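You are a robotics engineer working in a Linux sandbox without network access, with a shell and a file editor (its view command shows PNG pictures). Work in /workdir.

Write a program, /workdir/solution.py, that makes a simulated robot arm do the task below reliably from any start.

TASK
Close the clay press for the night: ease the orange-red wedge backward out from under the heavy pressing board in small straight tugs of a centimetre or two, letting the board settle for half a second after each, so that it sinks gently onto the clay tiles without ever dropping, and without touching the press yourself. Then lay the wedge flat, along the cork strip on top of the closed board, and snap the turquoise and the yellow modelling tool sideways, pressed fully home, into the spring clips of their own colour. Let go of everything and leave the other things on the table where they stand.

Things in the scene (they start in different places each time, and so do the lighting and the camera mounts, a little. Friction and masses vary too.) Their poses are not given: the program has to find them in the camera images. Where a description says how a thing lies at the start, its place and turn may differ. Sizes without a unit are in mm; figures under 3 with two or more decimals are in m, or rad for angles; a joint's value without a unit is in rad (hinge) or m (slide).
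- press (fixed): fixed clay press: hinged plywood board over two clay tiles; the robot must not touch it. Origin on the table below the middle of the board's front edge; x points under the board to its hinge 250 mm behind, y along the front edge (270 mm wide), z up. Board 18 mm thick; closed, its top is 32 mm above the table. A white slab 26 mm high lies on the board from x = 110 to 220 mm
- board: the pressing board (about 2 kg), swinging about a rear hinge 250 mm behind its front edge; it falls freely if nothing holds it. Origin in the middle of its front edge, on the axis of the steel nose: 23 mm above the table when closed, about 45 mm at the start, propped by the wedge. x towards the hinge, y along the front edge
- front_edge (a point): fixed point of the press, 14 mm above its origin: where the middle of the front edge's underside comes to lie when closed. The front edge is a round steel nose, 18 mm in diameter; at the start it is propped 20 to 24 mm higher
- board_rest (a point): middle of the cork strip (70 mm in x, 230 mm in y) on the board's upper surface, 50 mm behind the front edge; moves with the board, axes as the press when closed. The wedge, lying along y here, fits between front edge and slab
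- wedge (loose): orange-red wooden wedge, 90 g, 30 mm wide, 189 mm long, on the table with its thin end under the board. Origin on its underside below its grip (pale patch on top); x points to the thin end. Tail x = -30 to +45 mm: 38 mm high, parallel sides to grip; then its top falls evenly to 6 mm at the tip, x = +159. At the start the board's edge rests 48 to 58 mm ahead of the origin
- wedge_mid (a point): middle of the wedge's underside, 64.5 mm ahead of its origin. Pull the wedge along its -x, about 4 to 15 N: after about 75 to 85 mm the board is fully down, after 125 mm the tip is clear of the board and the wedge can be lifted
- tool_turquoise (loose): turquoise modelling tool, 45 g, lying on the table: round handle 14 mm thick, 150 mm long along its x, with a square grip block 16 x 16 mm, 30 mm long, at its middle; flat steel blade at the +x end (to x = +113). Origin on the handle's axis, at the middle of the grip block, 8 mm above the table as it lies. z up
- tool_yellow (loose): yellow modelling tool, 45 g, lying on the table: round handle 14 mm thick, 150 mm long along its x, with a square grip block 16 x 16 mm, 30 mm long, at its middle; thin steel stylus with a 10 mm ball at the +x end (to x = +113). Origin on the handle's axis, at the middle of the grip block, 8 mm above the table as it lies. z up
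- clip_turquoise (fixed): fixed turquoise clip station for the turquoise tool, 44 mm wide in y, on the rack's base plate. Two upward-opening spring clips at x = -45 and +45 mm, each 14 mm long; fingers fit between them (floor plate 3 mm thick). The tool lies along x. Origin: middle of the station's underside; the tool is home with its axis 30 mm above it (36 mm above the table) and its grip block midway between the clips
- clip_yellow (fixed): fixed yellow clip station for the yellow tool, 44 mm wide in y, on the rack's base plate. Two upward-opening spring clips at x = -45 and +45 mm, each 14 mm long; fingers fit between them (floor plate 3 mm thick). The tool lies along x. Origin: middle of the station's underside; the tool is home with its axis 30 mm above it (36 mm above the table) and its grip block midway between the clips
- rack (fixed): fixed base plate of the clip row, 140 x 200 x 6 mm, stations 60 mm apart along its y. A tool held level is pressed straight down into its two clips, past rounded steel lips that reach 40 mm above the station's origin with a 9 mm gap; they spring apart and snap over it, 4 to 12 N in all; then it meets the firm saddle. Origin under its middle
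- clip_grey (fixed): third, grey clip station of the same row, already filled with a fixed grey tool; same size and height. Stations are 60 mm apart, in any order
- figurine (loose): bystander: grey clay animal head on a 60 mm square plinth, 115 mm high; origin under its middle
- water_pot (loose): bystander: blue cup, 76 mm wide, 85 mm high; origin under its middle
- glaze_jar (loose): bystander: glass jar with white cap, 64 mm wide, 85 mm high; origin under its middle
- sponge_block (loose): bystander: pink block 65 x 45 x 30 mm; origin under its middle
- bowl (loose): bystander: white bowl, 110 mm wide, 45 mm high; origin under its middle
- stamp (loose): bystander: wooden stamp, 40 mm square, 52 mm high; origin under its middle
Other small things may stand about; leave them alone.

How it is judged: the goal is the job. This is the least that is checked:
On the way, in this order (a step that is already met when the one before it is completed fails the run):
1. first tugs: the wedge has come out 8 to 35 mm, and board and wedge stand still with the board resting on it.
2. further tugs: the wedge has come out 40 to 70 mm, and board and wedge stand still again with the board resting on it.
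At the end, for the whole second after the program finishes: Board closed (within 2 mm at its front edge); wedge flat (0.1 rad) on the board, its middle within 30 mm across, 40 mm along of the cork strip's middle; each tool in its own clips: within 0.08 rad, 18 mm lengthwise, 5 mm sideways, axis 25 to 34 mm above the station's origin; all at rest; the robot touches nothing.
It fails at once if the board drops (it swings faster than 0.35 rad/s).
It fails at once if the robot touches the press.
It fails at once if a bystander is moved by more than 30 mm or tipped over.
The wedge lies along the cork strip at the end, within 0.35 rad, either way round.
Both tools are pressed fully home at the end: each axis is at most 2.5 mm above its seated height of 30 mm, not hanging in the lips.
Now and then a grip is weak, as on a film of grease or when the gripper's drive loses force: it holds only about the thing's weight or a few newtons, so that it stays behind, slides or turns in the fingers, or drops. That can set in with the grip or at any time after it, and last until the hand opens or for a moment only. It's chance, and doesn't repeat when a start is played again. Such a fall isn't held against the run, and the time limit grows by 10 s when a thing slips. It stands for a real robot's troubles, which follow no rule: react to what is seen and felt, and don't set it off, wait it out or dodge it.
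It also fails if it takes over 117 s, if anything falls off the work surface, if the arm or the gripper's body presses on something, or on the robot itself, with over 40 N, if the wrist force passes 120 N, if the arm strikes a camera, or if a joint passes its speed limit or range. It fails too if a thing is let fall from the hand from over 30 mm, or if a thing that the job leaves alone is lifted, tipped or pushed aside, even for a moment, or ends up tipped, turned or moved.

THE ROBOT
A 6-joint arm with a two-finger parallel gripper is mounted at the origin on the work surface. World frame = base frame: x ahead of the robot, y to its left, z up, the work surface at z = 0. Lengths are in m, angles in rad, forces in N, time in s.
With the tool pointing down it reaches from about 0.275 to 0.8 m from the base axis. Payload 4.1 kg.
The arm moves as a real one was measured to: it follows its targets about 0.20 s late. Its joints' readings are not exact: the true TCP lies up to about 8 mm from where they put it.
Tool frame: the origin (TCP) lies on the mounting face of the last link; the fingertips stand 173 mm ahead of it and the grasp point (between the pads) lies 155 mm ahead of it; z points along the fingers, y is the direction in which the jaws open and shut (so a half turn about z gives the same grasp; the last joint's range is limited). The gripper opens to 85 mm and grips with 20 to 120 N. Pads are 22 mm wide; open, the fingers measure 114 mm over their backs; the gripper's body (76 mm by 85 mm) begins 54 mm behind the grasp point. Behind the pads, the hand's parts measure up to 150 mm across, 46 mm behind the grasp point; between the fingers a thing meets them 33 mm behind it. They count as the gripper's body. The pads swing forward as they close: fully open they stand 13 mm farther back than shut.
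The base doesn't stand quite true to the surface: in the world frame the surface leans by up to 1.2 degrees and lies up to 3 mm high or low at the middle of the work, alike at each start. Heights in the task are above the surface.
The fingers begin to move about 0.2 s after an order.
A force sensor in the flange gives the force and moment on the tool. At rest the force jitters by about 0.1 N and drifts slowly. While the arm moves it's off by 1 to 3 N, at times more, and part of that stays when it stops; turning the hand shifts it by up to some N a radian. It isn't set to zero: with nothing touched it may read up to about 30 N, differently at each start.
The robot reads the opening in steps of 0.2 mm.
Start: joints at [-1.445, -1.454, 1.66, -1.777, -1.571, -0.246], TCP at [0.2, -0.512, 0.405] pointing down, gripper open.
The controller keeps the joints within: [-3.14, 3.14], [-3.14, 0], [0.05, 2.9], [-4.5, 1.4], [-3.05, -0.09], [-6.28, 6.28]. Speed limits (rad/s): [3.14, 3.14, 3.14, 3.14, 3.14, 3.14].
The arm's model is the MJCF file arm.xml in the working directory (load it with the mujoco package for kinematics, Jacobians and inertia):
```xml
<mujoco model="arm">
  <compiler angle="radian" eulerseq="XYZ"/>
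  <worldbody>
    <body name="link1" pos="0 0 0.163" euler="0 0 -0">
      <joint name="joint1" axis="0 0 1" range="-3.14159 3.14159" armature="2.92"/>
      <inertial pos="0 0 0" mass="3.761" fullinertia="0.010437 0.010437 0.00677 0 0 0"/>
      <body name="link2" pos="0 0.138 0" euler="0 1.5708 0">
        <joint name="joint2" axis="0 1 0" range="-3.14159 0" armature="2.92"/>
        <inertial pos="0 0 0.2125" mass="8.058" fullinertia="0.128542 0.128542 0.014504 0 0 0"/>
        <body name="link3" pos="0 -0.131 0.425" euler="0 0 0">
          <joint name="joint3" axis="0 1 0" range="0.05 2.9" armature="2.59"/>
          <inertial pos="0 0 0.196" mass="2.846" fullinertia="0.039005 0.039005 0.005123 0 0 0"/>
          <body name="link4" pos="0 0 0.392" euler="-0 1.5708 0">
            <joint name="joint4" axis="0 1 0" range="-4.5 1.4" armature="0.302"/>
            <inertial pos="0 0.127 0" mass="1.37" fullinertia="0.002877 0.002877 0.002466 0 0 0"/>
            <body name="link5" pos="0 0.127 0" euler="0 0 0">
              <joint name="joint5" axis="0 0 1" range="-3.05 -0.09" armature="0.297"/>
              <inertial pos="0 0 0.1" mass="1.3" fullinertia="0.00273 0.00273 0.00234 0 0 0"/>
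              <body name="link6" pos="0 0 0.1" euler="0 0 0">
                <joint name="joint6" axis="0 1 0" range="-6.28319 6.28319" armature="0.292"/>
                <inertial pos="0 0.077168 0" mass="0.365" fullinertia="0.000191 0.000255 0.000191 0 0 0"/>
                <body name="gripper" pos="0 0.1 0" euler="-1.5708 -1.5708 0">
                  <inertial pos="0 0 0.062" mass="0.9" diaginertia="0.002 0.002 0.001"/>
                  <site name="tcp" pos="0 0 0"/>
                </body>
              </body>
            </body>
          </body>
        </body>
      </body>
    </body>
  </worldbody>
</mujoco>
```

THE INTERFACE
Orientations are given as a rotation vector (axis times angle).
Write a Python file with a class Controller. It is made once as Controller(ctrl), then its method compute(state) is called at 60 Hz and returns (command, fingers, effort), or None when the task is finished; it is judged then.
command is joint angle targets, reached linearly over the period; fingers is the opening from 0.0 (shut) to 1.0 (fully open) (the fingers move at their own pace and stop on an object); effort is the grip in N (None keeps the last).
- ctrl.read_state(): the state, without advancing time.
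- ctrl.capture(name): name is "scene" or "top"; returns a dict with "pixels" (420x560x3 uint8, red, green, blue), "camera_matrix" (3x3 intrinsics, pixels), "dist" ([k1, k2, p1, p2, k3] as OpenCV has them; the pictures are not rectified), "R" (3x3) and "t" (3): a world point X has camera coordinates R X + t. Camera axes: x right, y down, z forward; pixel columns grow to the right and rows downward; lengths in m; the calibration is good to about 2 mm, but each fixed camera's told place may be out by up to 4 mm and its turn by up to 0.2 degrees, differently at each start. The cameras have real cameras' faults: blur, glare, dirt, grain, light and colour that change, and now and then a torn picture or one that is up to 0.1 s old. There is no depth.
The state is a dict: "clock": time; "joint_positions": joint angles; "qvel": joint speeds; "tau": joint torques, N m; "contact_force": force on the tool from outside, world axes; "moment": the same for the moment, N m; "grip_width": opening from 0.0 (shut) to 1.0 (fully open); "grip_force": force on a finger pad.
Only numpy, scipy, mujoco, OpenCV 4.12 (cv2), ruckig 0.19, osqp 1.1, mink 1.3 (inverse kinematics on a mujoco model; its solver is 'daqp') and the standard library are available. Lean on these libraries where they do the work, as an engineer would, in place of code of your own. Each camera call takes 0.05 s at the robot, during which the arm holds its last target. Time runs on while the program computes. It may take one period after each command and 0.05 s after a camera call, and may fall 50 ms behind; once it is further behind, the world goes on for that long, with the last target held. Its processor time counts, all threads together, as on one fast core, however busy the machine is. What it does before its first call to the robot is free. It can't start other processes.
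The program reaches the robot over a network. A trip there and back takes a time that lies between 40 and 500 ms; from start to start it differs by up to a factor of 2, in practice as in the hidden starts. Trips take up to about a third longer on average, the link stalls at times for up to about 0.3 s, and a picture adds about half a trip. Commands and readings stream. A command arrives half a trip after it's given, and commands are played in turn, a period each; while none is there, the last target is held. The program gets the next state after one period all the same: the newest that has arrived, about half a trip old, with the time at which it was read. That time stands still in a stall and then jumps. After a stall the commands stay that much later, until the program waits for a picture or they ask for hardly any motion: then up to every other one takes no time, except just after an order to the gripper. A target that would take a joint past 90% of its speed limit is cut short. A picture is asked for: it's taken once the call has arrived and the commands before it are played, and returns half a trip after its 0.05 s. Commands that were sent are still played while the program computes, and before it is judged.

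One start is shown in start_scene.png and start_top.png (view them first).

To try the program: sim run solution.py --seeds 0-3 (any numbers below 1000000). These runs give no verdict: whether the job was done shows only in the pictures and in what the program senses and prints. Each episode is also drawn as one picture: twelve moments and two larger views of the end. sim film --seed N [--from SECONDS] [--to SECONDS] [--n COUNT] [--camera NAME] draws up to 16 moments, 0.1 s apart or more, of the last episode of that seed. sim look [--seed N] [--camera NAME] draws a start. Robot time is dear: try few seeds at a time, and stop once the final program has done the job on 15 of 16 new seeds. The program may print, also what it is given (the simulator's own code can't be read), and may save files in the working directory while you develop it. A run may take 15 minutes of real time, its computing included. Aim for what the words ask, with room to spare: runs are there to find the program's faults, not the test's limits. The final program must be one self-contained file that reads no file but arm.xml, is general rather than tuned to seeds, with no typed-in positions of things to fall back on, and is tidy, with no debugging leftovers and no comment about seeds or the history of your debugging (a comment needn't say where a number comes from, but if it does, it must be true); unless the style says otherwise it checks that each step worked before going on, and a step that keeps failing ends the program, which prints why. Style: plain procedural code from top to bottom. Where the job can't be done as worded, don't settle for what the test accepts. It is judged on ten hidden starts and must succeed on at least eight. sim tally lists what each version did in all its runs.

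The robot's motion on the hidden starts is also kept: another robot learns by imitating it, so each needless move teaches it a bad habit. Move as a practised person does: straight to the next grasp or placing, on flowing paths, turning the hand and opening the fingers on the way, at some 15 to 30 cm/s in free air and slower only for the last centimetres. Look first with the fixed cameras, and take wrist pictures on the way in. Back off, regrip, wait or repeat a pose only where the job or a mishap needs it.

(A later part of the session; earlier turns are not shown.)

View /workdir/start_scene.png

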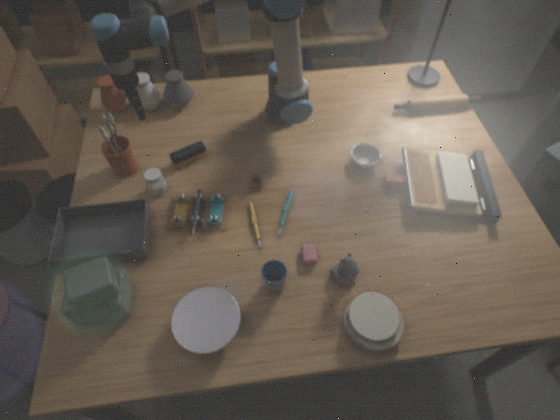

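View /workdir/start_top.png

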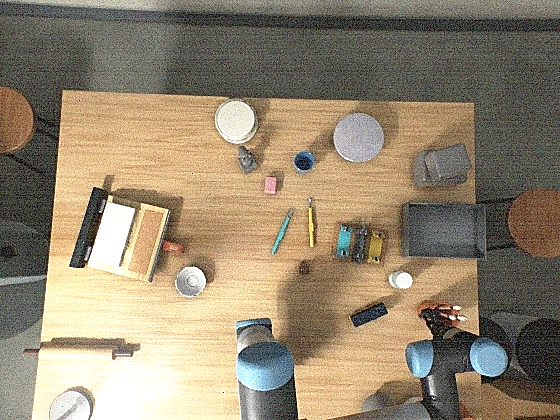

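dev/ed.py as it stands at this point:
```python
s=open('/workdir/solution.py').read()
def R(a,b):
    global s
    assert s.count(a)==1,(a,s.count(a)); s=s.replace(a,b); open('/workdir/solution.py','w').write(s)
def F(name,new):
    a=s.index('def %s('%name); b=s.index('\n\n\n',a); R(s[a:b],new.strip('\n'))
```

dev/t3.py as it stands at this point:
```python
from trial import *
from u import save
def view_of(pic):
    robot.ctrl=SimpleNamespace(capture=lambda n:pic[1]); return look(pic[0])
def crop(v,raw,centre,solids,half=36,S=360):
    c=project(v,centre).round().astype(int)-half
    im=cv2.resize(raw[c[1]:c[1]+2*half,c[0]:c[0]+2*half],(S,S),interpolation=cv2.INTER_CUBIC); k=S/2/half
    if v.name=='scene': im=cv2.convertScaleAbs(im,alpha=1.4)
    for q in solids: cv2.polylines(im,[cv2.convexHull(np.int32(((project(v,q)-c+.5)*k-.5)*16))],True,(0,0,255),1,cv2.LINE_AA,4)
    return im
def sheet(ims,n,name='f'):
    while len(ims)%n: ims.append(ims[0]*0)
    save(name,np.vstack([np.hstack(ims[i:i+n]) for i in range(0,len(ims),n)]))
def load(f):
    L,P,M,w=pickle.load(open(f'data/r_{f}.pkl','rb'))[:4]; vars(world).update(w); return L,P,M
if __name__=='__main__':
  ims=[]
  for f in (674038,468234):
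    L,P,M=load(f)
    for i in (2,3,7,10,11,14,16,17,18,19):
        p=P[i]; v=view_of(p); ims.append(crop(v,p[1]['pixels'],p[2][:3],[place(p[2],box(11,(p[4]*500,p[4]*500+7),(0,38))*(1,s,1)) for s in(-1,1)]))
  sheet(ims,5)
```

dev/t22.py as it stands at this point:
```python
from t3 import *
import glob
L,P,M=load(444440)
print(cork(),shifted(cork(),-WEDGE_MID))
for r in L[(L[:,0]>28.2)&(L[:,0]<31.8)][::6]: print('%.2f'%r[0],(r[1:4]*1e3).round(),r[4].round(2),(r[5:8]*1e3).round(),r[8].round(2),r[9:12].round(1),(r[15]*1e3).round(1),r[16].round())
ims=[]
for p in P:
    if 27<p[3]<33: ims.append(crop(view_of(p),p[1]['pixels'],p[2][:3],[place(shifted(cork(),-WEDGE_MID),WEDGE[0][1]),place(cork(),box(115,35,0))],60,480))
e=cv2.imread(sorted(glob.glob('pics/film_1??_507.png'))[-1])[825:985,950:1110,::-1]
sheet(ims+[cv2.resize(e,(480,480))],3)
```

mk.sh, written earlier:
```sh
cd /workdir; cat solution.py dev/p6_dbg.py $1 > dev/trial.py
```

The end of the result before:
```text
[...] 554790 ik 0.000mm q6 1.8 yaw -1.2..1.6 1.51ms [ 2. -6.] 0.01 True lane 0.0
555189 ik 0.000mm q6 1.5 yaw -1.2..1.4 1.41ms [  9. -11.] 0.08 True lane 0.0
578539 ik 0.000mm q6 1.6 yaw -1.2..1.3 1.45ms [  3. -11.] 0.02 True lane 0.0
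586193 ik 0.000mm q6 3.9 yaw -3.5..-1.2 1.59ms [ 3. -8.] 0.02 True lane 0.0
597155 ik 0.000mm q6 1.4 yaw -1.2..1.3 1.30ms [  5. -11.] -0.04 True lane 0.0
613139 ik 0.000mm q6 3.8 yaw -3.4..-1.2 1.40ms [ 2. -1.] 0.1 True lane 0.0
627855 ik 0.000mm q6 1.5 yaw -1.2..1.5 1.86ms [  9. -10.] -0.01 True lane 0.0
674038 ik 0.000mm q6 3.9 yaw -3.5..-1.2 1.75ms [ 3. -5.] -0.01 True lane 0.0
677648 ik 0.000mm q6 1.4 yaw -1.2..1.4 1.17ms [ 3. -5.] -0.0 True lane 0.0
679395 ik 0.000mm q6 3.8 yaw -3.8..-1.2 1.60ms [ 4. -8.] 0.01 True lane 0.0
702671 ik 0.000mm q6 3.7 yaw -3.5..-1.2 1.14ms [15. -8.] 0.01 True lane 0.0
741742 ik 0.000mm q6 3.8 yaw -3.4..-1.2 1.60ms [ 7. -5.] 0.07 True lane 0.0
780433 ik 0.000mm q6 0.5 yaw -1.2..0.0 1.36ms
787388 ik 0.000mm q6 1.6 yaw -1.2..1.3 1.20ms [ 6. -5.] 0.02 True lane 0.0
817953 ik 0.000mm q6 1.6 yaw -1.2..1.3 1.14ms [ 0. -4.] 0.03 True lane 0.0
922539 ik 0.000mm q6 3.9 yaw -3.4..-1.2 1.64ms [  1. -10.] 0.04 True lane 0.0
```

```bash
cd /workdir/dev; python - <<'E'
from ed import *
R('''            out = find_wedge_in_lane(back)
''','''            out, robot.opening = find_wedge_in_lane(back), WEDGE_OPENING
''')
E
cd ..; cp dev/faults.py dev/f2.py; cat >> dev/f2.py <<'E'
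def wedge_lag(e): look('scene'); return 0
_trace('find_wedge_in_lane'); _trace('draw_tip_clear',lambda r:local(at_height(world.board,0),place(world.wedge,WEDGE_TIP)))
E
echo '[["ease_wedge_out","out>.03",33,0.5],["ease_wedge_out","out>.05",33,0.5],["ease_wedge_out","out>.07",33,0.5],["ease_wedge_out","out>.11",33,0.5]]' > dev/faults.json
sh dev/mk.sh dev/f2.py; sim run dev/trial.py --seeds 507 | grep -v drawn
echo '[["ease_wedge_out","out>.03",33,0.5]]' > dev/faults.json
sh dev/mk.sh dev/faults.py; sim run dev/trial.py --seeds 513 | grep -v drawn; sim tally | tail -2
```

```text
seed 507: stopped at 18.45 s: the force at the wrist passed 120 N (18.45 s, 0.4 s of it while the program computed)
  peaks (forces smoothed over 0.04 s; joint_speed as a share of its limit): {'wrist_N': 122.74, 'joint_speed': 0.38}
  printed:
    The turquoise tool lies in the wedge's way; putting it away first.
    7.91   fit inspect_grip [-1.5  2.1  0. ] [0. 0.] [ 0.58 -0.14]
    7.91 inspect_grip [ 3.9 -7.9]
    11.90 press_home home lips 5.2 side 0.2 end F [-11.2   2.6  20. ] M [ 0.63  3.03 -0.07] dz -0.1
1 run
seed 513: ran (49.75 s, 0.61 s of it while the program computed)
  peaks (forces smoothed over 0.04 s; joint_speed as a share of its limit): {'wrist_N': 27.87, 'joint_speed': 0.64}
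  printed:
    7.56 INJECT ['ease_wedge_out', 'out>.03', 33, 0.5]
    The wedge did not come along; taking a new grip.
    20.08 ease_wedge_out [[-59, -60, 21, -22, -37, -24, -16, -2], [14, 16, 0, 4, 8, 4, 3, 0]]
    21.68   fit carry_wedge [-2. -0. -4.] [ 0.    -0.009] [0.49 0.07]
    25.05   fit carry_wedge [  9.5 -10.3   0. ] [0.039 0.   ] [0.42 0.32]
    25.05 carry_wedge True
    31.82   fit inspect_grip [ 0.4 -0.9  0. ] [0. 0.] [ 0.62 -0.23]
    31.82 inspect_grip [ 0.9 -1. ]
    35.81 press_home home lips 5.4 side 0.5 end F [-9.   5.9 19. ] M [1.78 2.61 0.01] dz -0.0
    42.17   fit inspect_grip [-0.1 -0.7  0. ] [0. 0.] [ 0.62 -0.17]
    42.17 inspect_grip [1.1 1.4]
    46.02 press_home home lips 5.8 side 1.5 end F [-9.6  6.3 19.3] M [ 1.92  2.7  -0.03] dz 0.1
    Done.
    log data/r_349625.pkl
1 run
version 24, dev/trial.py: 1 runs, on seeds 513; peak wrist force 28 N, highest fall 0 mm, largest shift of a thing to be left alone 0 mm
The program as it stands hasn't run.
```

```bash
cd /workdir; f=$(sim film --seed 507 --from 12.4 --to 18.45 --n 16 | awk '{print $2}'); cp $f pics/a1.png;  f=$(sim film --seed 507 --from 16.5 --to 18.45 --n 4 | awk '{print $2}'); cp $f pics/a0.png
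cat > dev/t22.py <<'E'
from t3 import *
L,P,M=load(444440)
for r in L[(L[:,0]>15)&(L[:,0]<19)][::5]: print('%.2f'%r[0],(r[1:4]*1e3).round(1),r[4].round(2),(r[5:8]*1e3).round(1),r[8].round(2),r[9:12].round(1),(r[15]*1e3).round(1),r[16].round())
E
python dev/t22.py
```

View /workdir/pics/a0.png

View /workdir/pics/a1.png

```text
15.01 [507.  197.1  83.2] -4.89 [512.9 160.7 124.8] 1.53 [14.4  2.   5.8] 60.0 0.0
15.09 [507.  197.1  66.6] -4.89 [510.7 175.3 123.4] 1.48 [13.5  2.5  5.5] 60.0 0.0
15.16 [507.  197.1  50.4] -4.89 [509.4 183.8 120.7] 1.44 [14.1  2.5  5.6] 60.0 0.0
15.23 [507.  197.1  36.3] -4.89 [508.4 190.1 115. ] 1.42 [13.8  3.4  5.8] 60.0 0.0
15.33 [507.  197.1  25.9] -4.89 [507.8 194.4 102.8] 1.4 [14.2  2.   5.9] 60.0 0.0
15.43 [507.  197.1  20.4] -4.89 [507.7 196.1  87.9] 1.39 [14.4  1.7  5.8] 60.0 0.0
15.47 [507.  197.1  18.3] -4.89 [507.6 196.5  80.4] 1.39 [13.5  2.3  6.6] 60.0 0.0
15.58 [507.  197.1  18. ] -4.89 [507.5 197.   58.8] 1.39 [14.2  1.8  5.7] 60.0 0.0
15.64 [507.  197.1  18. ] -4.89 [507.4 197.1  48.7] 1.39 [14.1  1.6  6.5] 60.0 0.0
15.64 [507.  197.1  18. ] -4.89 [507.4 197.1  48.7] 1.39 [14.1  1.6  6.5] 60.0 0.0
15.64 [507.  197.1  18. ] -4.89 [507.4 197.1  48.7] 1.39 [14.1  1.6  6.5] 60.0 0.0
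15.91 [507.  197.1  18. ] -4.89 [507.1 197.1  22.1] 1.39 [14.6  2.2  5.9] 60.0 0.0
15.97 [507.  197.1  18. ] -4.89 [507.  197.1  20.1] 1.39 [14.1  1.7  5.4] 60.0 0.0
16.08 [507.  197.1  18. ] -4.89 [507.  197.1  18.7] 1.39 [14.1  2.3  5.8] 60.0 0.0
16.14 [507.  197.1  18. ] -4.89 [507.  197.1  18.4] 1.39 [14.4  2.2  5.6] 60.0 0.0
16.26 [507.  197.1  18. ] -4.89 [507.  197.1  18.1] 1.39 [14.4  2.   5.6] 58.6 0.0
16.29 [507.  197.1  18. ] -4.89 [507.1 197.1  18.1] 1.39 [14.3  2.1  5.7] 54.2 0.0
16.37 [507.  197.1  18. ] -4.89 [507.  197.2  18. ] 1.39 [14.3  2.   5.7] 43.2 0.0
16.51 [507. 197.  18.] -4.89 [507.2 197.1  18.2] 1.39 [13.7  1.   9.6] 29.2 44.0
16.58 [506.7 195.5  18.1] -4.89 [507.2 197.1  18.3] 1.39 [13.7  1.   9.5] 29.2 44.0
16.66 [506.1 192.   18.2] -4.89 [507.2 197.1  18.3] 1.39 [13.6  1.2  9.5] 29.2 44.0
16.76 [505.4 187.9  18.3] -4.89 [507.3 197.1  18.3] 1.39 [13.7  1.2  9.4] 29.2 44.0
16.84 [504.6 183.8  18.5] -4.89 [507.2 197.1  18.3] 1.39 [13.6  1.2  9.6] 29.2 44.0
16.93 [503.9 180.3  18.6] -4.89 [507.3 197.   18.3] 1.39 [14.8  3.7  7.8] 29.2 44.0
17.00 [503.6 178.6  18.7] -4.89 [507.1 196.3  18.3] 1.39 [15.   5.   7.8] 29.2 43.0
17.08 [503.6 178.5  18.7] -4.89 [506.6 194.2  18.3] 1.39 [14.9  5.   6.4] 29.2 43.0
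17.14 [503.6 178.5  18.7] -4.89 [506.1 192.1  18.3] 1.39 [15.   4.1  5.3] 29.2 44.0
17.22 [503.6 178.5  18.7] -4.89 [505.5 188.9  18.3] 1.39 [14.   3.7  4.5] 29.2 44.0
17.34 [503.6 178.5  18.7] -4.89 [504.4 183.5  18.3] 1.39 [13.5  3.6  1.8] 29.2 44.0
17.43 [503.6 178.5  18.7] -4.89 [503.9 181.   18.4] 1.39 [14.4  3.1  1.7] 29.2 44.0
17.51 [503.6 178.5  18.7] -4.89 [503.6 179.6  18.4] 1.39 [14.1  3.3  1.5] 29.2 44.0
17.56 [503.6 178.5  18.7] -4.89 [503.5 179.2  18.4] 1.39 [13.8  3.9  1.8] 29.2 44.0
18.05 [503.6 178.2  18.7] -4.89 [503.3 178.5  18.4] 1.39 [14.2  3.7  1.4] 29.2 44.0
18.15 [503.2 176.2  18.7] -4.89 [503.4 178.5  18.4] 1.39 [14.1  3.8  1.5] 29.2 44.0
18.22 [502.5 172.5  18.7] -4.89 [503.3 178.5  18.4] 1.39 [14.1  3.7  1.5] 29.2 44.0
18.32 [501.8 168.4  18.7] -4.89 [503.4 178.5  18.4] 1.39 [14.   3.8  1.5] 29.2 44.0
18.41 [501.  164.3  18.7] -4.89 [503.3 178.4  18.4] 1.39 [13.8  3.8  1.5] 29.2 44.0
18.48 [500.4 161.1  18.7] -4.89 [503.2 177.8  18.4] 1.39 [14.   3.7  1.8] 29.2 44.0
18.57 [500.2 159.8  18.7] -4.89 [502.8 175.7  18.4] 1.39 [13.6  3.8  1.4] 29.2 44.0
18.66 [500.2 159.8  18.7] -4.89 [502.2 172.6  18.4] 1.39 [13.6  3.4  0.6] 29.2 44.0
18.74 [500.2 159.8  18.7] -4.89 [501.6 169.   18.3] 1.39 [14.3  3.5  0.5] 29.2 44.0
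18.80 [500.2 159.8  18.7] -4.89 [501.1 166.5  18.3] 1.39 [14.3  4.   0.3] 29.2 44.0
18.91 [500.2 159.8  18.7] -4.89 [500.5 162.7  18.4] 1.39 [13.5  4.2  1.1] 29.2 44.0
18.99 [500.2 159.8  18.7] -4.89 [500.2 161.1  18.4] 1.39 [14.3  4.   1.1] 29.2 44.0
```

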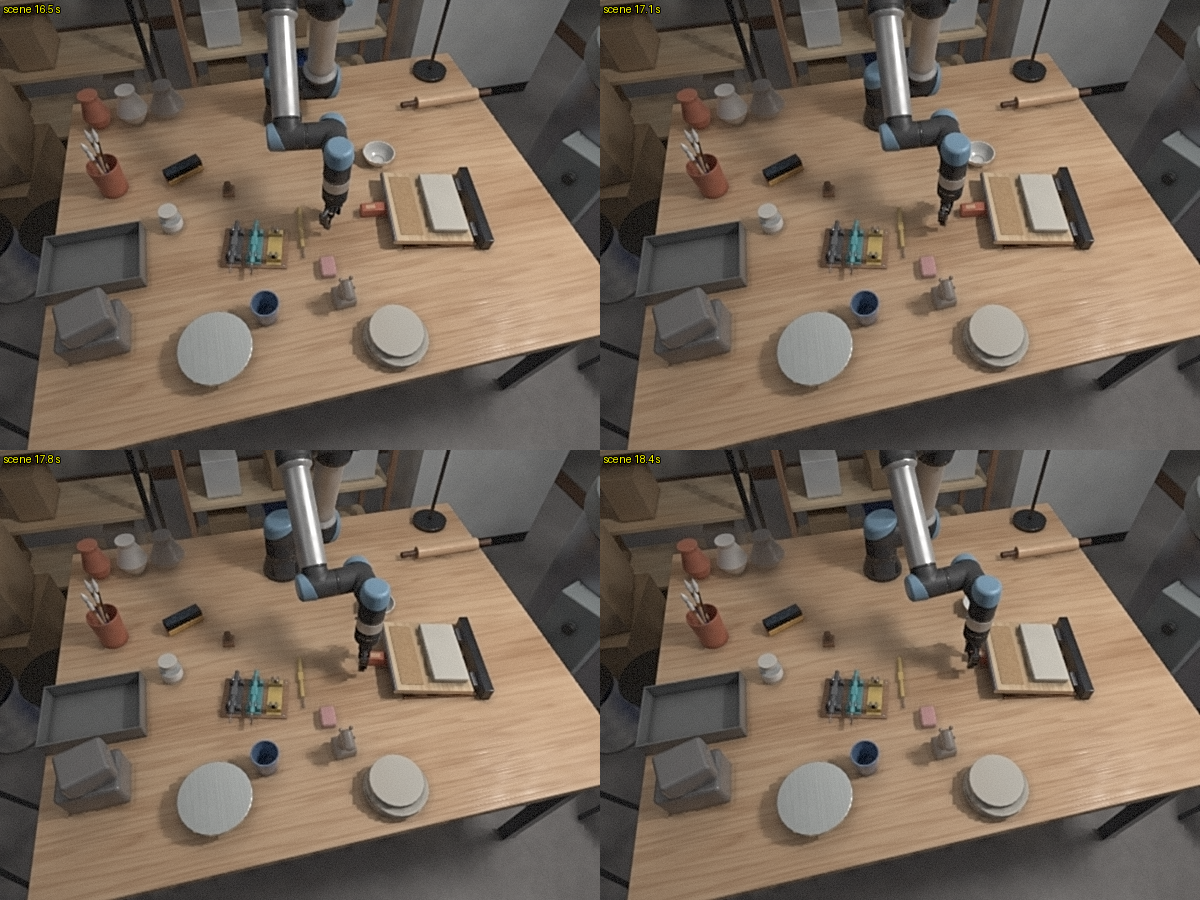

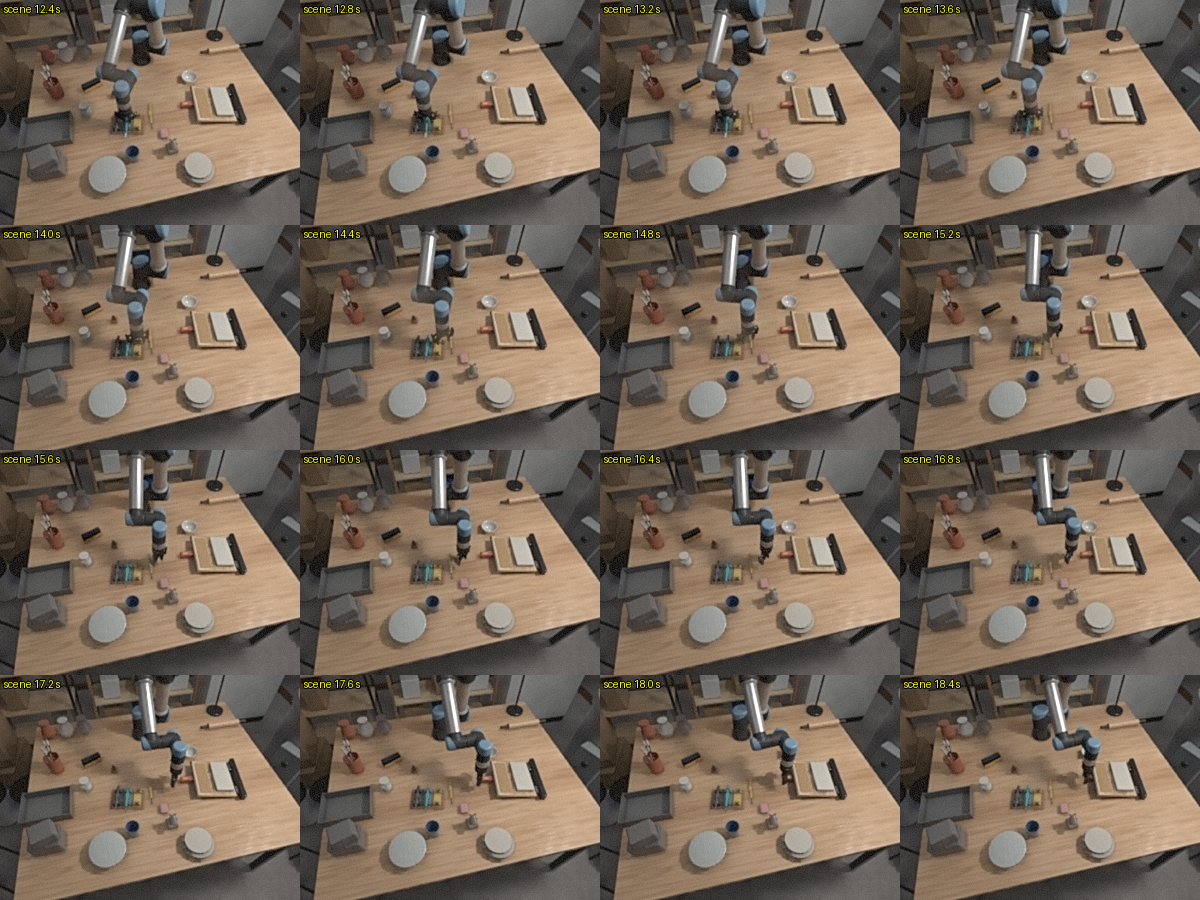

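```bash
cd /workdir/dev; python - <<'E'
from ed import *
R('''    out, robot.opening = 0.0, WEDGE_OPENING
''','''    out, astride, robot.opening = 0.0, False, WEDGE_OPENING
''')
R('''        astride = robot.target[Z] < BOARD_TOP
''','')
R('''        lost = not holding(WEDGE_WIDTH)
        yield from release(WEDGE_LOOSE)
        if lost:
''','''        astride = holding(WEDGE_WIDTH)
        yield from release(WEDGE_LOOSE)
        if not astride:
''')
E
cd ..; python -m pyflakes solution.py; diff dev/v21.py solution.py
echo '[["ease_wedge_out","out>.03",33,0.5],["ease_wedge_out","out>.05",33,0.5],["ease_wedge_out","out>.07",33,0.5],["ease_wedge_out","out>.11",33,0.5]]' > dev/faults.json
sh dev/mk.sh dev/f2.py; sim run dev/trial.py --seeds 507 | grep -v drawn; sim tally | tail -2
```

```text
39a40
> MAX_YAW = 4.2                  # keeps the last joint well inside its range all over the table
43a45
> WEDGE_TIP = (159 * MM, 0, 0)
478a481,482
>     if np.linalg.norm(robot.task.compute_error(robot.joints)[:3]) > 5 * MM:
>         raise Failure(f"the arm cannot reach {target[:4].round(2)}")
546a551,556
> def nearest_yaw(yaw, period=2 * np.pi):
>     """Of the hand's yaws that are whole periods from this one, the nearest that does not wind up the wrist."""
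>     yaw = robot.target[YAW] + wrap(yaw - robot.target[YAW], period)
>     return yaw - np.copysign(period, yaw) if abs(yaw) > MAX_YAW else yaw
> 
> 
548,549c558,559
<     """Of a grasp and its half turn, the one that turns the hand least."""
<     yaw = robot.target[YAW] + wrap(goal[YAW] - robot.target[YAW], np.pi)
---
>     """Of a grasp and its half turn, the handier one."""
>     yaw = nearest_yaw(goal[YAW], np.pi)
626c636
<         return shifted(world.wedge, -1, slant) - world.wedge + pose(yaw=-slant / (159 * MM))
---
>         return shifted(world.wedge, -1, slant) - world.wedge + pose(yaw=-slant / WEDGE_TIP[X])
651c661,677
<     return min(local(expected, seen[:3])[X], TUG + 2 * MM) if shows(colours, "orange") else 0
---
>     behind, aside, _ = local(expected, seen[:3])
>     faintly = shows(colours, "slope") and behind > 0 and abs(aside) < 8 * MM   # haze can wash out its shaded side
>     return min(behind, TUG + 2 * MM) if shows(colours, "orange") or faintly else 0
> 
> 
> def find_wedge_in_lane(back):
>     """How far out the wedge has come, as both cameras see it with the hand out of the way."""
>     seen, colours = fit([look(name) for name in CAMERAS], WEDGE, lane(back), (X, Y), WEDGE_CHANNELS, [board_solid()])
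>     if not shows(colours, "orange", "wedge top"):
>         raise Failure("cannot find the wedge again")
>     return max(-local(world.wedge, seen[:3])[X], 0)
> 
> 
> def tug(grasp):
>     """Draw the gripped wedge to this pose of the hand, barely off the table, and let the board settle."""
>     yield from move((grasp + pose(z=0.7 * MM), 0.05, 0))
>     yield from hold(0.5)
656,657c682,683
<     out, robot.opening = 0.0, WEDGE_OPENING
<     for attempt in range(TRIES):
---
>     out, astride, robot.opening = 0.0, False, WEDGE_OPENING
>     for _ in range(TRIES):
659c685
<         yield from move(*([(grasp + out * back, 0.08, 0)] if attempt else arch(grasp)))
---
>         yield from move(*([(grasp + out * back, 0.08, 0)] if astride else arch(grasp + out * back)))
663,664c689
<             yield from move((grasp + out * back + pose(z=0.7 * MM), 0.05, 0))   # barely off the table
<             yield from hold(0.5)
---
>             yield from tug(grasp + out * back)
673a699
>         astride = holding(WEDGE_WIDTH)
674a701,703
>         if not astride:
>             yield from stand_back()
>             out, robot.opening = find_wedge_in_lane(back), WEDGE_OPENING
677a707,718
> def draw_tip_clear():
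>     """Tug on if the wedge, gripped anew on the table, still has its tip under the board's nose."""
>     x, y, _ = local(at_height(world.board, 0), place(world.wedge, WEDGE_TIP))
>     if world.wedge[Z] or world.wedge[PITCH] or x < -18 * MM or abs(y) > 150 * MM:
>         return
>     pull = x + 25 * MM
>     grasp, back = robot.target, shifted(world.wedge, -1) - world.wedge
>     for out in np.linspace(0, pull, int(pull / TUG) + 2)[1:]:
>         yield from tug(grasp + out * back)
>     world.wedge = world.wedge + pull * back
> 
> 
711c752
<     tip = place(seen, (159 * MM, 0, 0))
---
>     tip = place(seen, WEDGE_TIP)
716c757,758
<         goal = pose(*place(rest, fingers + (-slid, 0, 1.2 * MM)), source[YAW] + wrap(rest[YAW] - world.wedge[YAW]))
---
>         goal = pose(*place(rest, fingers + (-slid, 0, 1.2 * MM)),
>                     nearest_yaw(source[YAW] + rest[YAW] - world.wedge[YAW]))
723c765
<             seen, colours = fit([look("scene")], WEDGE, [rest], (X, Y), WEDGE_CHANNELS, hand_solids())
---
>             seen, colours = fit([look("scene")], WEDGE, [rest], (X, Y, YAW), WEDGE_CHANNELS, hand_solids())
775c817,818
<         yield from grip(WEDGE_WIDTH, WEDGE_EFFORT)
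---
>         if (yield from grip(WEDGE_WIDTH, WEDGE_EFFORT)):
>             yield from draw_tip_clear()
854c897
<     home = pose(*place(seat, fingers), robot.target[YAW] + wrap(seat[YAW] - tool[YAW]))
---
>     home = pose(*place(seat, fingers), nearest_yaw(robot.target[YAW] + seat[YAW] - tool[YAW]))
891c934
<     spot[YAW] = home[YAW] + wrap(spot[YAW] - seat[YAW])
---
>     spot[YAW] = nearest_yaw(home[YAW] + spot[YAW] - seat[YAW])
seed 507: ran (56.57 s, 0.41 s of it while the program computed)
  peaks (forces smoothed over 0.04 s; joint_speed as a share of its limit): {'wrist_N': 32.75, 'joint_speed': 0.65}
  printed:
    The turquoise tool lies in the wedge's way; putting it away first.
    7.86   fit inspect_grip [-1.3  2.2  0. ] [0. 0.] [ 0.58 -0.14]
    7.86 inspect_grip [ 4.  -7.6]
    11.89 press_home home lips 5.6 side 0.3 end F [-11.3   2.7  20.3] M [ 0.65  3.02 -0.07] dz -0.1
    17.64 INJECT ['ease_wedge_out', 'out>.03', 33, 0.5]
    19.18 INJECT ['ease_wedge_out', 'out>.05', 33, 0.5]
    20.75 INJECT ['ease_wedge_out', 'out>.07', 33, 0.5]
    The wedge did not come along; taking a new grip.
    25.49 find_wedge_in_lane 0.0244927729178842
    34.82 INJECT ['ease_wedge_out', 'out>.11', 33, 0.5]
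    37.92 ease_wedge_out []
    39.48   fit carry_wedge [16.2  0.  -1.5] [ 0.    -0.022] [0.48 0.06]
    42.76   fit carry_wedge [-2.3 -2.7  0. ] [0.028 0.   ] [0.46 0.31]
    42.76 carry_wedge True
    48.83   fit inspect_grip [-2.1  1.9  0. ] [0. 0.] [ 0.59 -0.08]
    48.83 inspect_grip [ 3.7 -1.9]
    52.81 press_home home lips 4.3 side 0.8 end F [-11.2   2.4  21.5] M [ 0.66  3.41 -0.03] dz -0.0
    Done.
    log data/r_444440.pkl
1 run
version 25, dev/trial.py: 1 runs, on seeds 507; peak wrist force 33 N, highest fall 0 mm, largest shift of a thing to be left alone 0 mm
The program as it stands hasn't run.
```

```bash
cd /workdir; echo '[["ease_wedge_out","out>.03",33,0.5],["ease_wedge_out","out>.07",33,0.33]]' > dev/faults.json
sim run dev/trial.py --seeds 513 | grep -v drawn; sim tally | tail -2
```

```text
seed 513: ran (57.89 s, 0.75 s of it while the program computed)
  peaks (forces smoothed over 0.04 s; joint_speed as a share of its limit): {'wrist_N': 29.9, 'joint_speed': 0.63}
  printed:
    7.32 INJECT ['ease_wedge_out', 'out>.03', 33, 0.5]
    10.44 INJECT ['ease_wedge_out', 'out>.07', 33, 0.33]
    16.54 ease_wedge_out []
    18.09   fit carry_wedge [16.2  0.  -7.3] [0.    0.231] [0.49 0.06]
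    19.91 carry_wedge False
    The wedge slipped on its way to the cork strip; looking for it.
    20.43 lies_below None
    22.89 find_wedge_again [0.4938 0.0894 0.     1.3785 0.     0.    ]
    28.88 draw_tip_clear [-0.025  -0.0502  0.    ]
    30.11   fit carry_wedge [-0.4 -0.  -2.4] [ 0.    -0.007] [0.49 0.06]
    33.36   fit carry_wedge [ 19.1 -16.5   0. ] [0.092 0.   ] [0.42 0.32]
    33.36 carry_wedge True
    39.89   fit inspect_grip [ 0.4 -1.   0. ] [0. 0.] [ 0.62 -0.23]
    39.89 inspect_grip [ 0.8 -0.7]
    43.90 press_home home lips 5.0 side 0.4 end F [-9.8  6.1 19.1] M [ 1.76  2.66 -0.  ] dz -0.1
    50.29   fit inspect_grip [-0.2 -0.7  0. ] [0. 0.] [ 0.62 -0.17]
    50.29 inspect_grip [1.1 1.3]
    54.17 press_home home lips 5.0 side 1.7 end F [-10.3   6.8  19.9] M [ 2.09  2.87 -0.03] dz 0.1
    Done.
    log data/r_349625.pkl
1 run
version 25, dev/trial.py: 2 runs, on seeds 507,513; peak wrist force 33 N, highest fall 0 mm, largest shift of a thing to be left alone 0 mm
The program as it stands hasn't run.
```

```bash
cd /workdir; sim run solution.py --seeds 600-607 | grep -v drawn; sim tally | tail -1
cat > dev/ends.py <<'E'
import cv2,numpy as np,glob,sys
T=[];s0=int(sys.argv[1])
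for s in range(s0,s0+8):
    t=cv2.resize(cv2.imread(glob.glob('pics/film_*_%d.png'%s)[-1])[825:985,740:1140],None,fx=2.2,fy=2.2,interpolation=cv2.INTER_CUBIC)
    cv2.putText(t,str(s),(5,25),0,.8,(0,255,255),2);T.append(t)
cv2.imwrite('pics/a0.png',np.vstack([np.hstack(T[i:i+2]) for i in range(0,8,2)]))
E
python dev/ends.py 600
```

View /workdir/pics/a0.png

```text
seed 600: ran (45.68 s, 0.58 s of it while the program computed)
  peaks (forces smoothed over 0.04 s; joint_speed as a share of its limit): {'wrist_N': 32.75, 'joint_speed': 0.61}
  printed:
    The turquoise tool lies in the wedge's way; putting it away first.
    Done.
seed 601: ran (48.61 s, 0.8 s of it while the program computed)
  peaks (forces smoothed over 0.04 s; joint_speed as a share of its limit): {'wrist_N': 30.15, 'joint_speed': 0.61}
  printed:
    The yellow tool lies in the wedge's way; putting it away first.
    Done.
seed 602: ran (44.34 s, 0.58 s of it while the program computed)
  peaks (forces smoothed over 0.04 s; joint_speed as a share of its limit): {'wrist_N': 31.73, 'joint_speed': 0.61}
  printed:
    The turquoise tool lies in the wedge's way; putting it away first.
    Done.
seed 603: ran (54.66 s, 0.75 s of it while the program computed)
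  peaks (forces smoothed over 0.04 s; joint_speed as a share of its limit): {'wrist_N': 36.24, 'joint_speed': 0.62}
  printed:
    The turquoise tool needs a new grip; looking for it.
    Done.
seed 604: ran (46.08 s, 0.72 s of it while the program computed)
  peaks (forces smoothed over 0.04 s; joint_speed as a share of its limit): {'wrist_N': 33.47, 'joint_speed': 0.64}
  printed:
    Done.
seed 605: ran (47.35 s, 0.72 s of it while the program computed)
  peaks (forces smoothed over 0.04 s; joint_speed as a share of its limit): {'wrist_N': 30.65, 'joint_speed': 0.62}
  printed:
    The yellow tool lies in the wedge's way; putting it away first.
    Done.
seed 606: ran (45.93 s, 1.19 s of it while the program computed)
  peaks (forces smoothed over 0.04 s; joint_speed as a share of its limit): {'wrist_N': 27.11, 'joint_speed': 0.63}
  printed:
    Done.
seed 607: ran (51.61 s, 0.91 s of it while the program computed)
  peaks (forces smoothed over 0.04 s; joint_speed as a share of its limit): {'wrist_N': 28.7, 'joint_speed': 0.6}
  printed:
    The yellow tool slid in the fingers; pushing it home with the fingertips.
    Done.
8 run
version 26, solution.py as it stands: 8 runs, on seeds 600-607; peak wrist force 36 N, highest fall 0 mm, largest shift of a thing to be left alone 0 mm
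```

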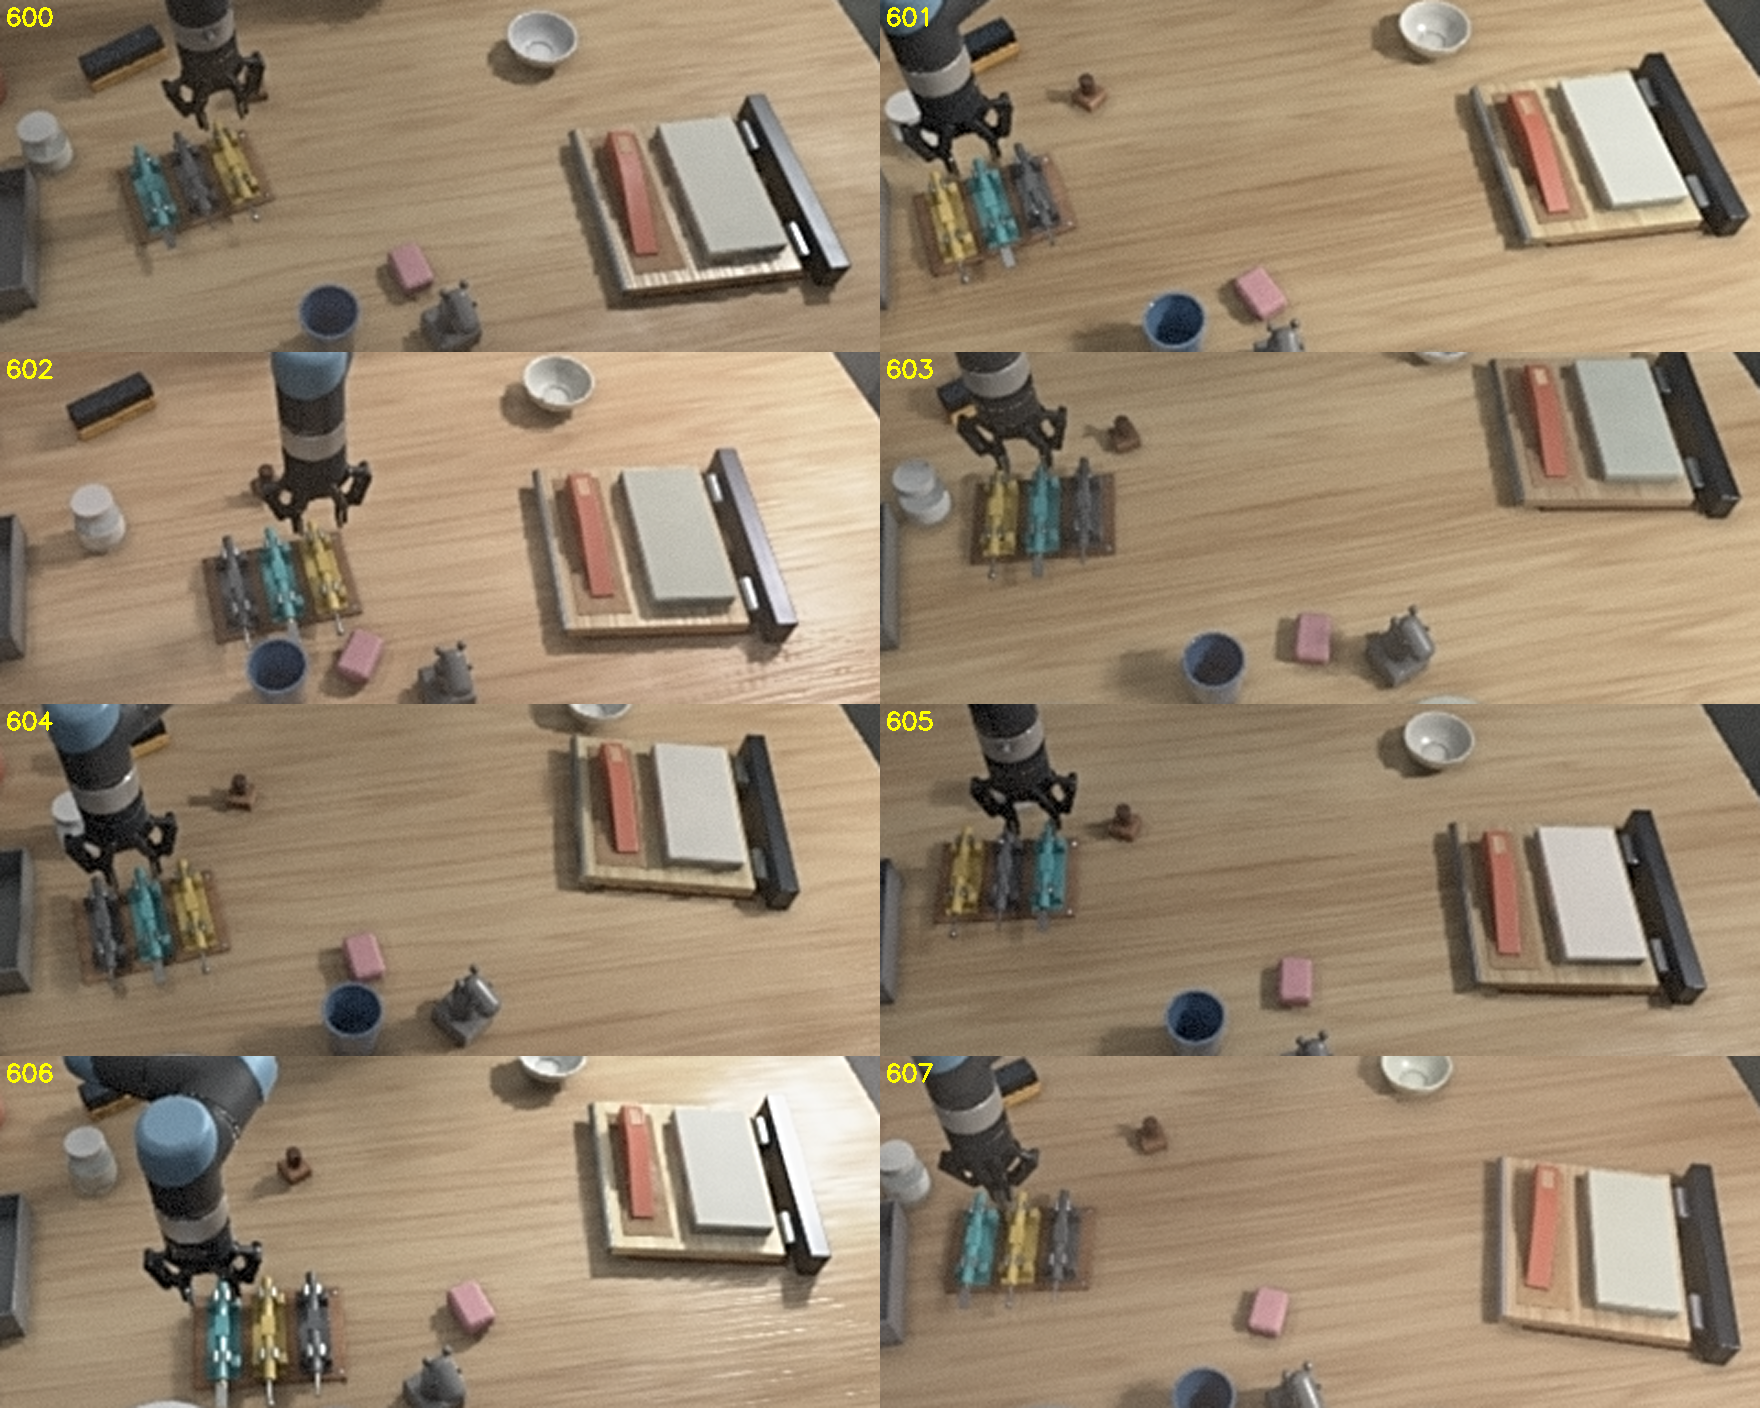

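```bash
cd /workdir; sim run solution.py --seeds 608-615 | grep -v drawn; sim tally | tail -1; python dev/ends.py 608
```

View /workdir/pics/a0.png

```text
seed 608: ran (50.99 s, 0.61 s of it while the program computed)
  peaks (forces smoothed over 0.04 s; joint_speed as a share of its limit): {'wrist_N': 34.91, 'joint_speed': 0.63}
  printed:
    The wedge did not come along; taking a new grip.
    Done.
seed 609: ran (51.23 s, 0.33 s of it while the program computed)
  peaks (forces smoothed over 0.04 s; joint_speed as a share of its limit): {'wrist_N': 30.03, 'joint_speed': 0.61}
  printed:
    The turquoise tool slid in the fingers; pushing it home with the fingertips.
    Done.
seed 610: ran (44.28 s, 0.68 s of it while the program computed)
  peaks (forces smoothed over 0.04 s; joint_speed as a share of its limit): {'wrist_N': 36.53, 'joint_speed': 0.63}
  printed:
    Done.
seed 611: ran (43.19 s, 0.65 s of it while the program computed)
  peaks (forces smoothed over 0.04 s; joint_speed as a share of its limit): {'wrist_N': 31.37, 'joint_speed': 0.64}
  printed:
    Done.
seed 612: ran (51.52 s, 0.49 s of it while the program computed)
  peaks (forces smoothed over 0.04 s; joint_speed as a share of its limit): {'wrist_N': 29.34, 'joint_speed': 0.6}
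  printed:
    The turquoise tool lies in the wedge's way; putting it away first.
    The wedge did not come along; taking a new grip.
    The wedge did not come along; taking a new grip.
    Done.
seed 613: ran (48.37 s, 0.4 s of it while the program computed)
  peaks (forces smoothed over 0.04 s; joint_speed as a share of its limit): {'wrist_N': 44.21, 'joint_speed': 0.61}
  printed:
    Done.
seed 614: ran (43.8 s, 0.39 s of it while the program computed)
  peaks (forces smoothed over 0.04 s; joint_speed as a share of its limit): {'wrist_N': 33.91, 'joint_speed': 0.63}
  printed:
    Done.
seed 615: ran (44.61 s, 0.59 s of it while the program computed)
  peaks (forces smoothed over 0.04 s; joint_speed as a share of its limit): {'wrist_N': 28.19, 'joint_speed': 0.63}
  printed:
    Done.
8 run
version 26, solution.py as it stands: 16 runs, on seeds 600-615; peak wrist force 44 N, highest fall 0 mm, largest shift of a thing to be left alone 0 mm
```

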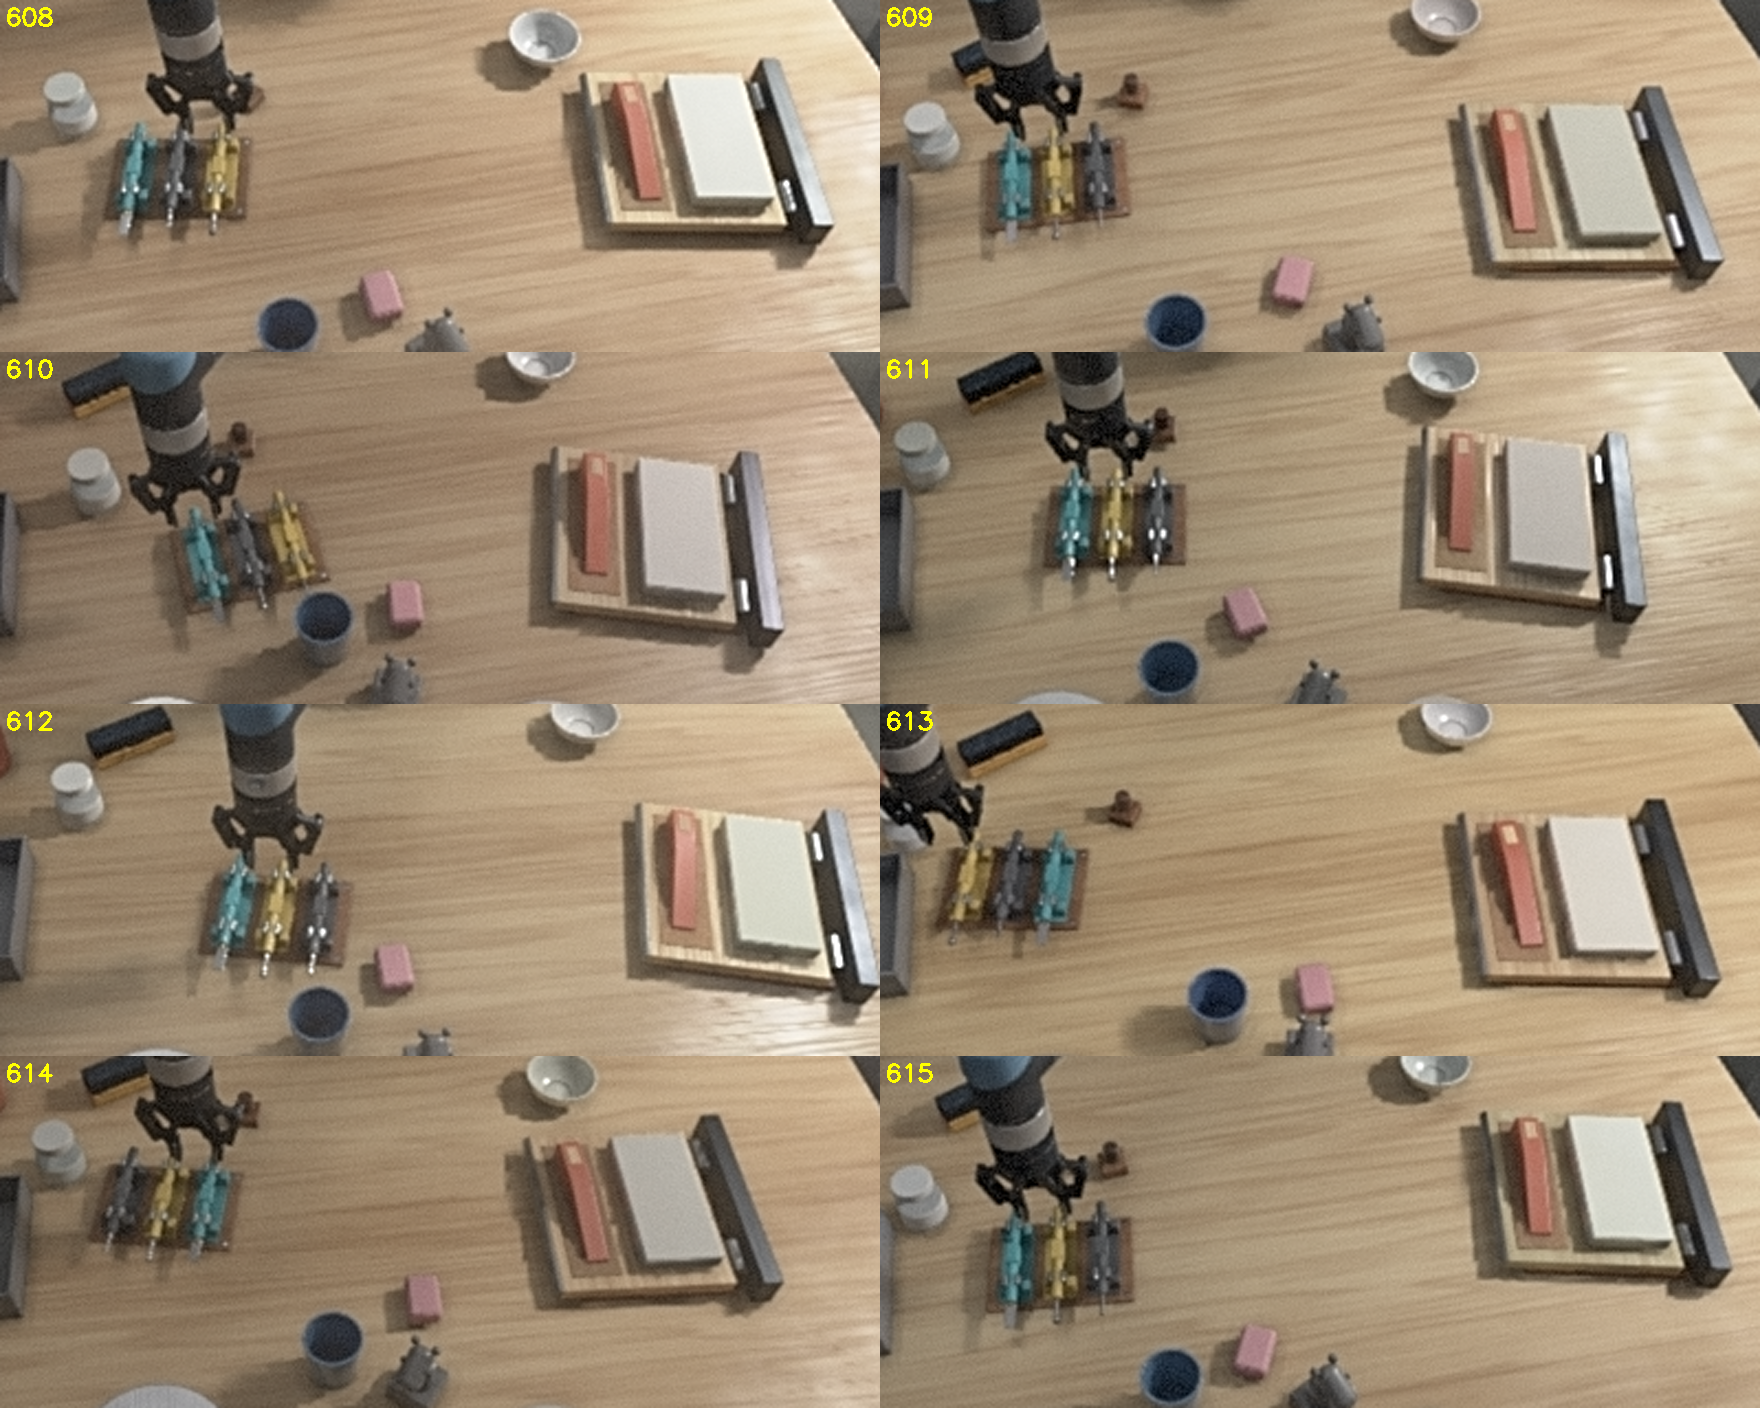

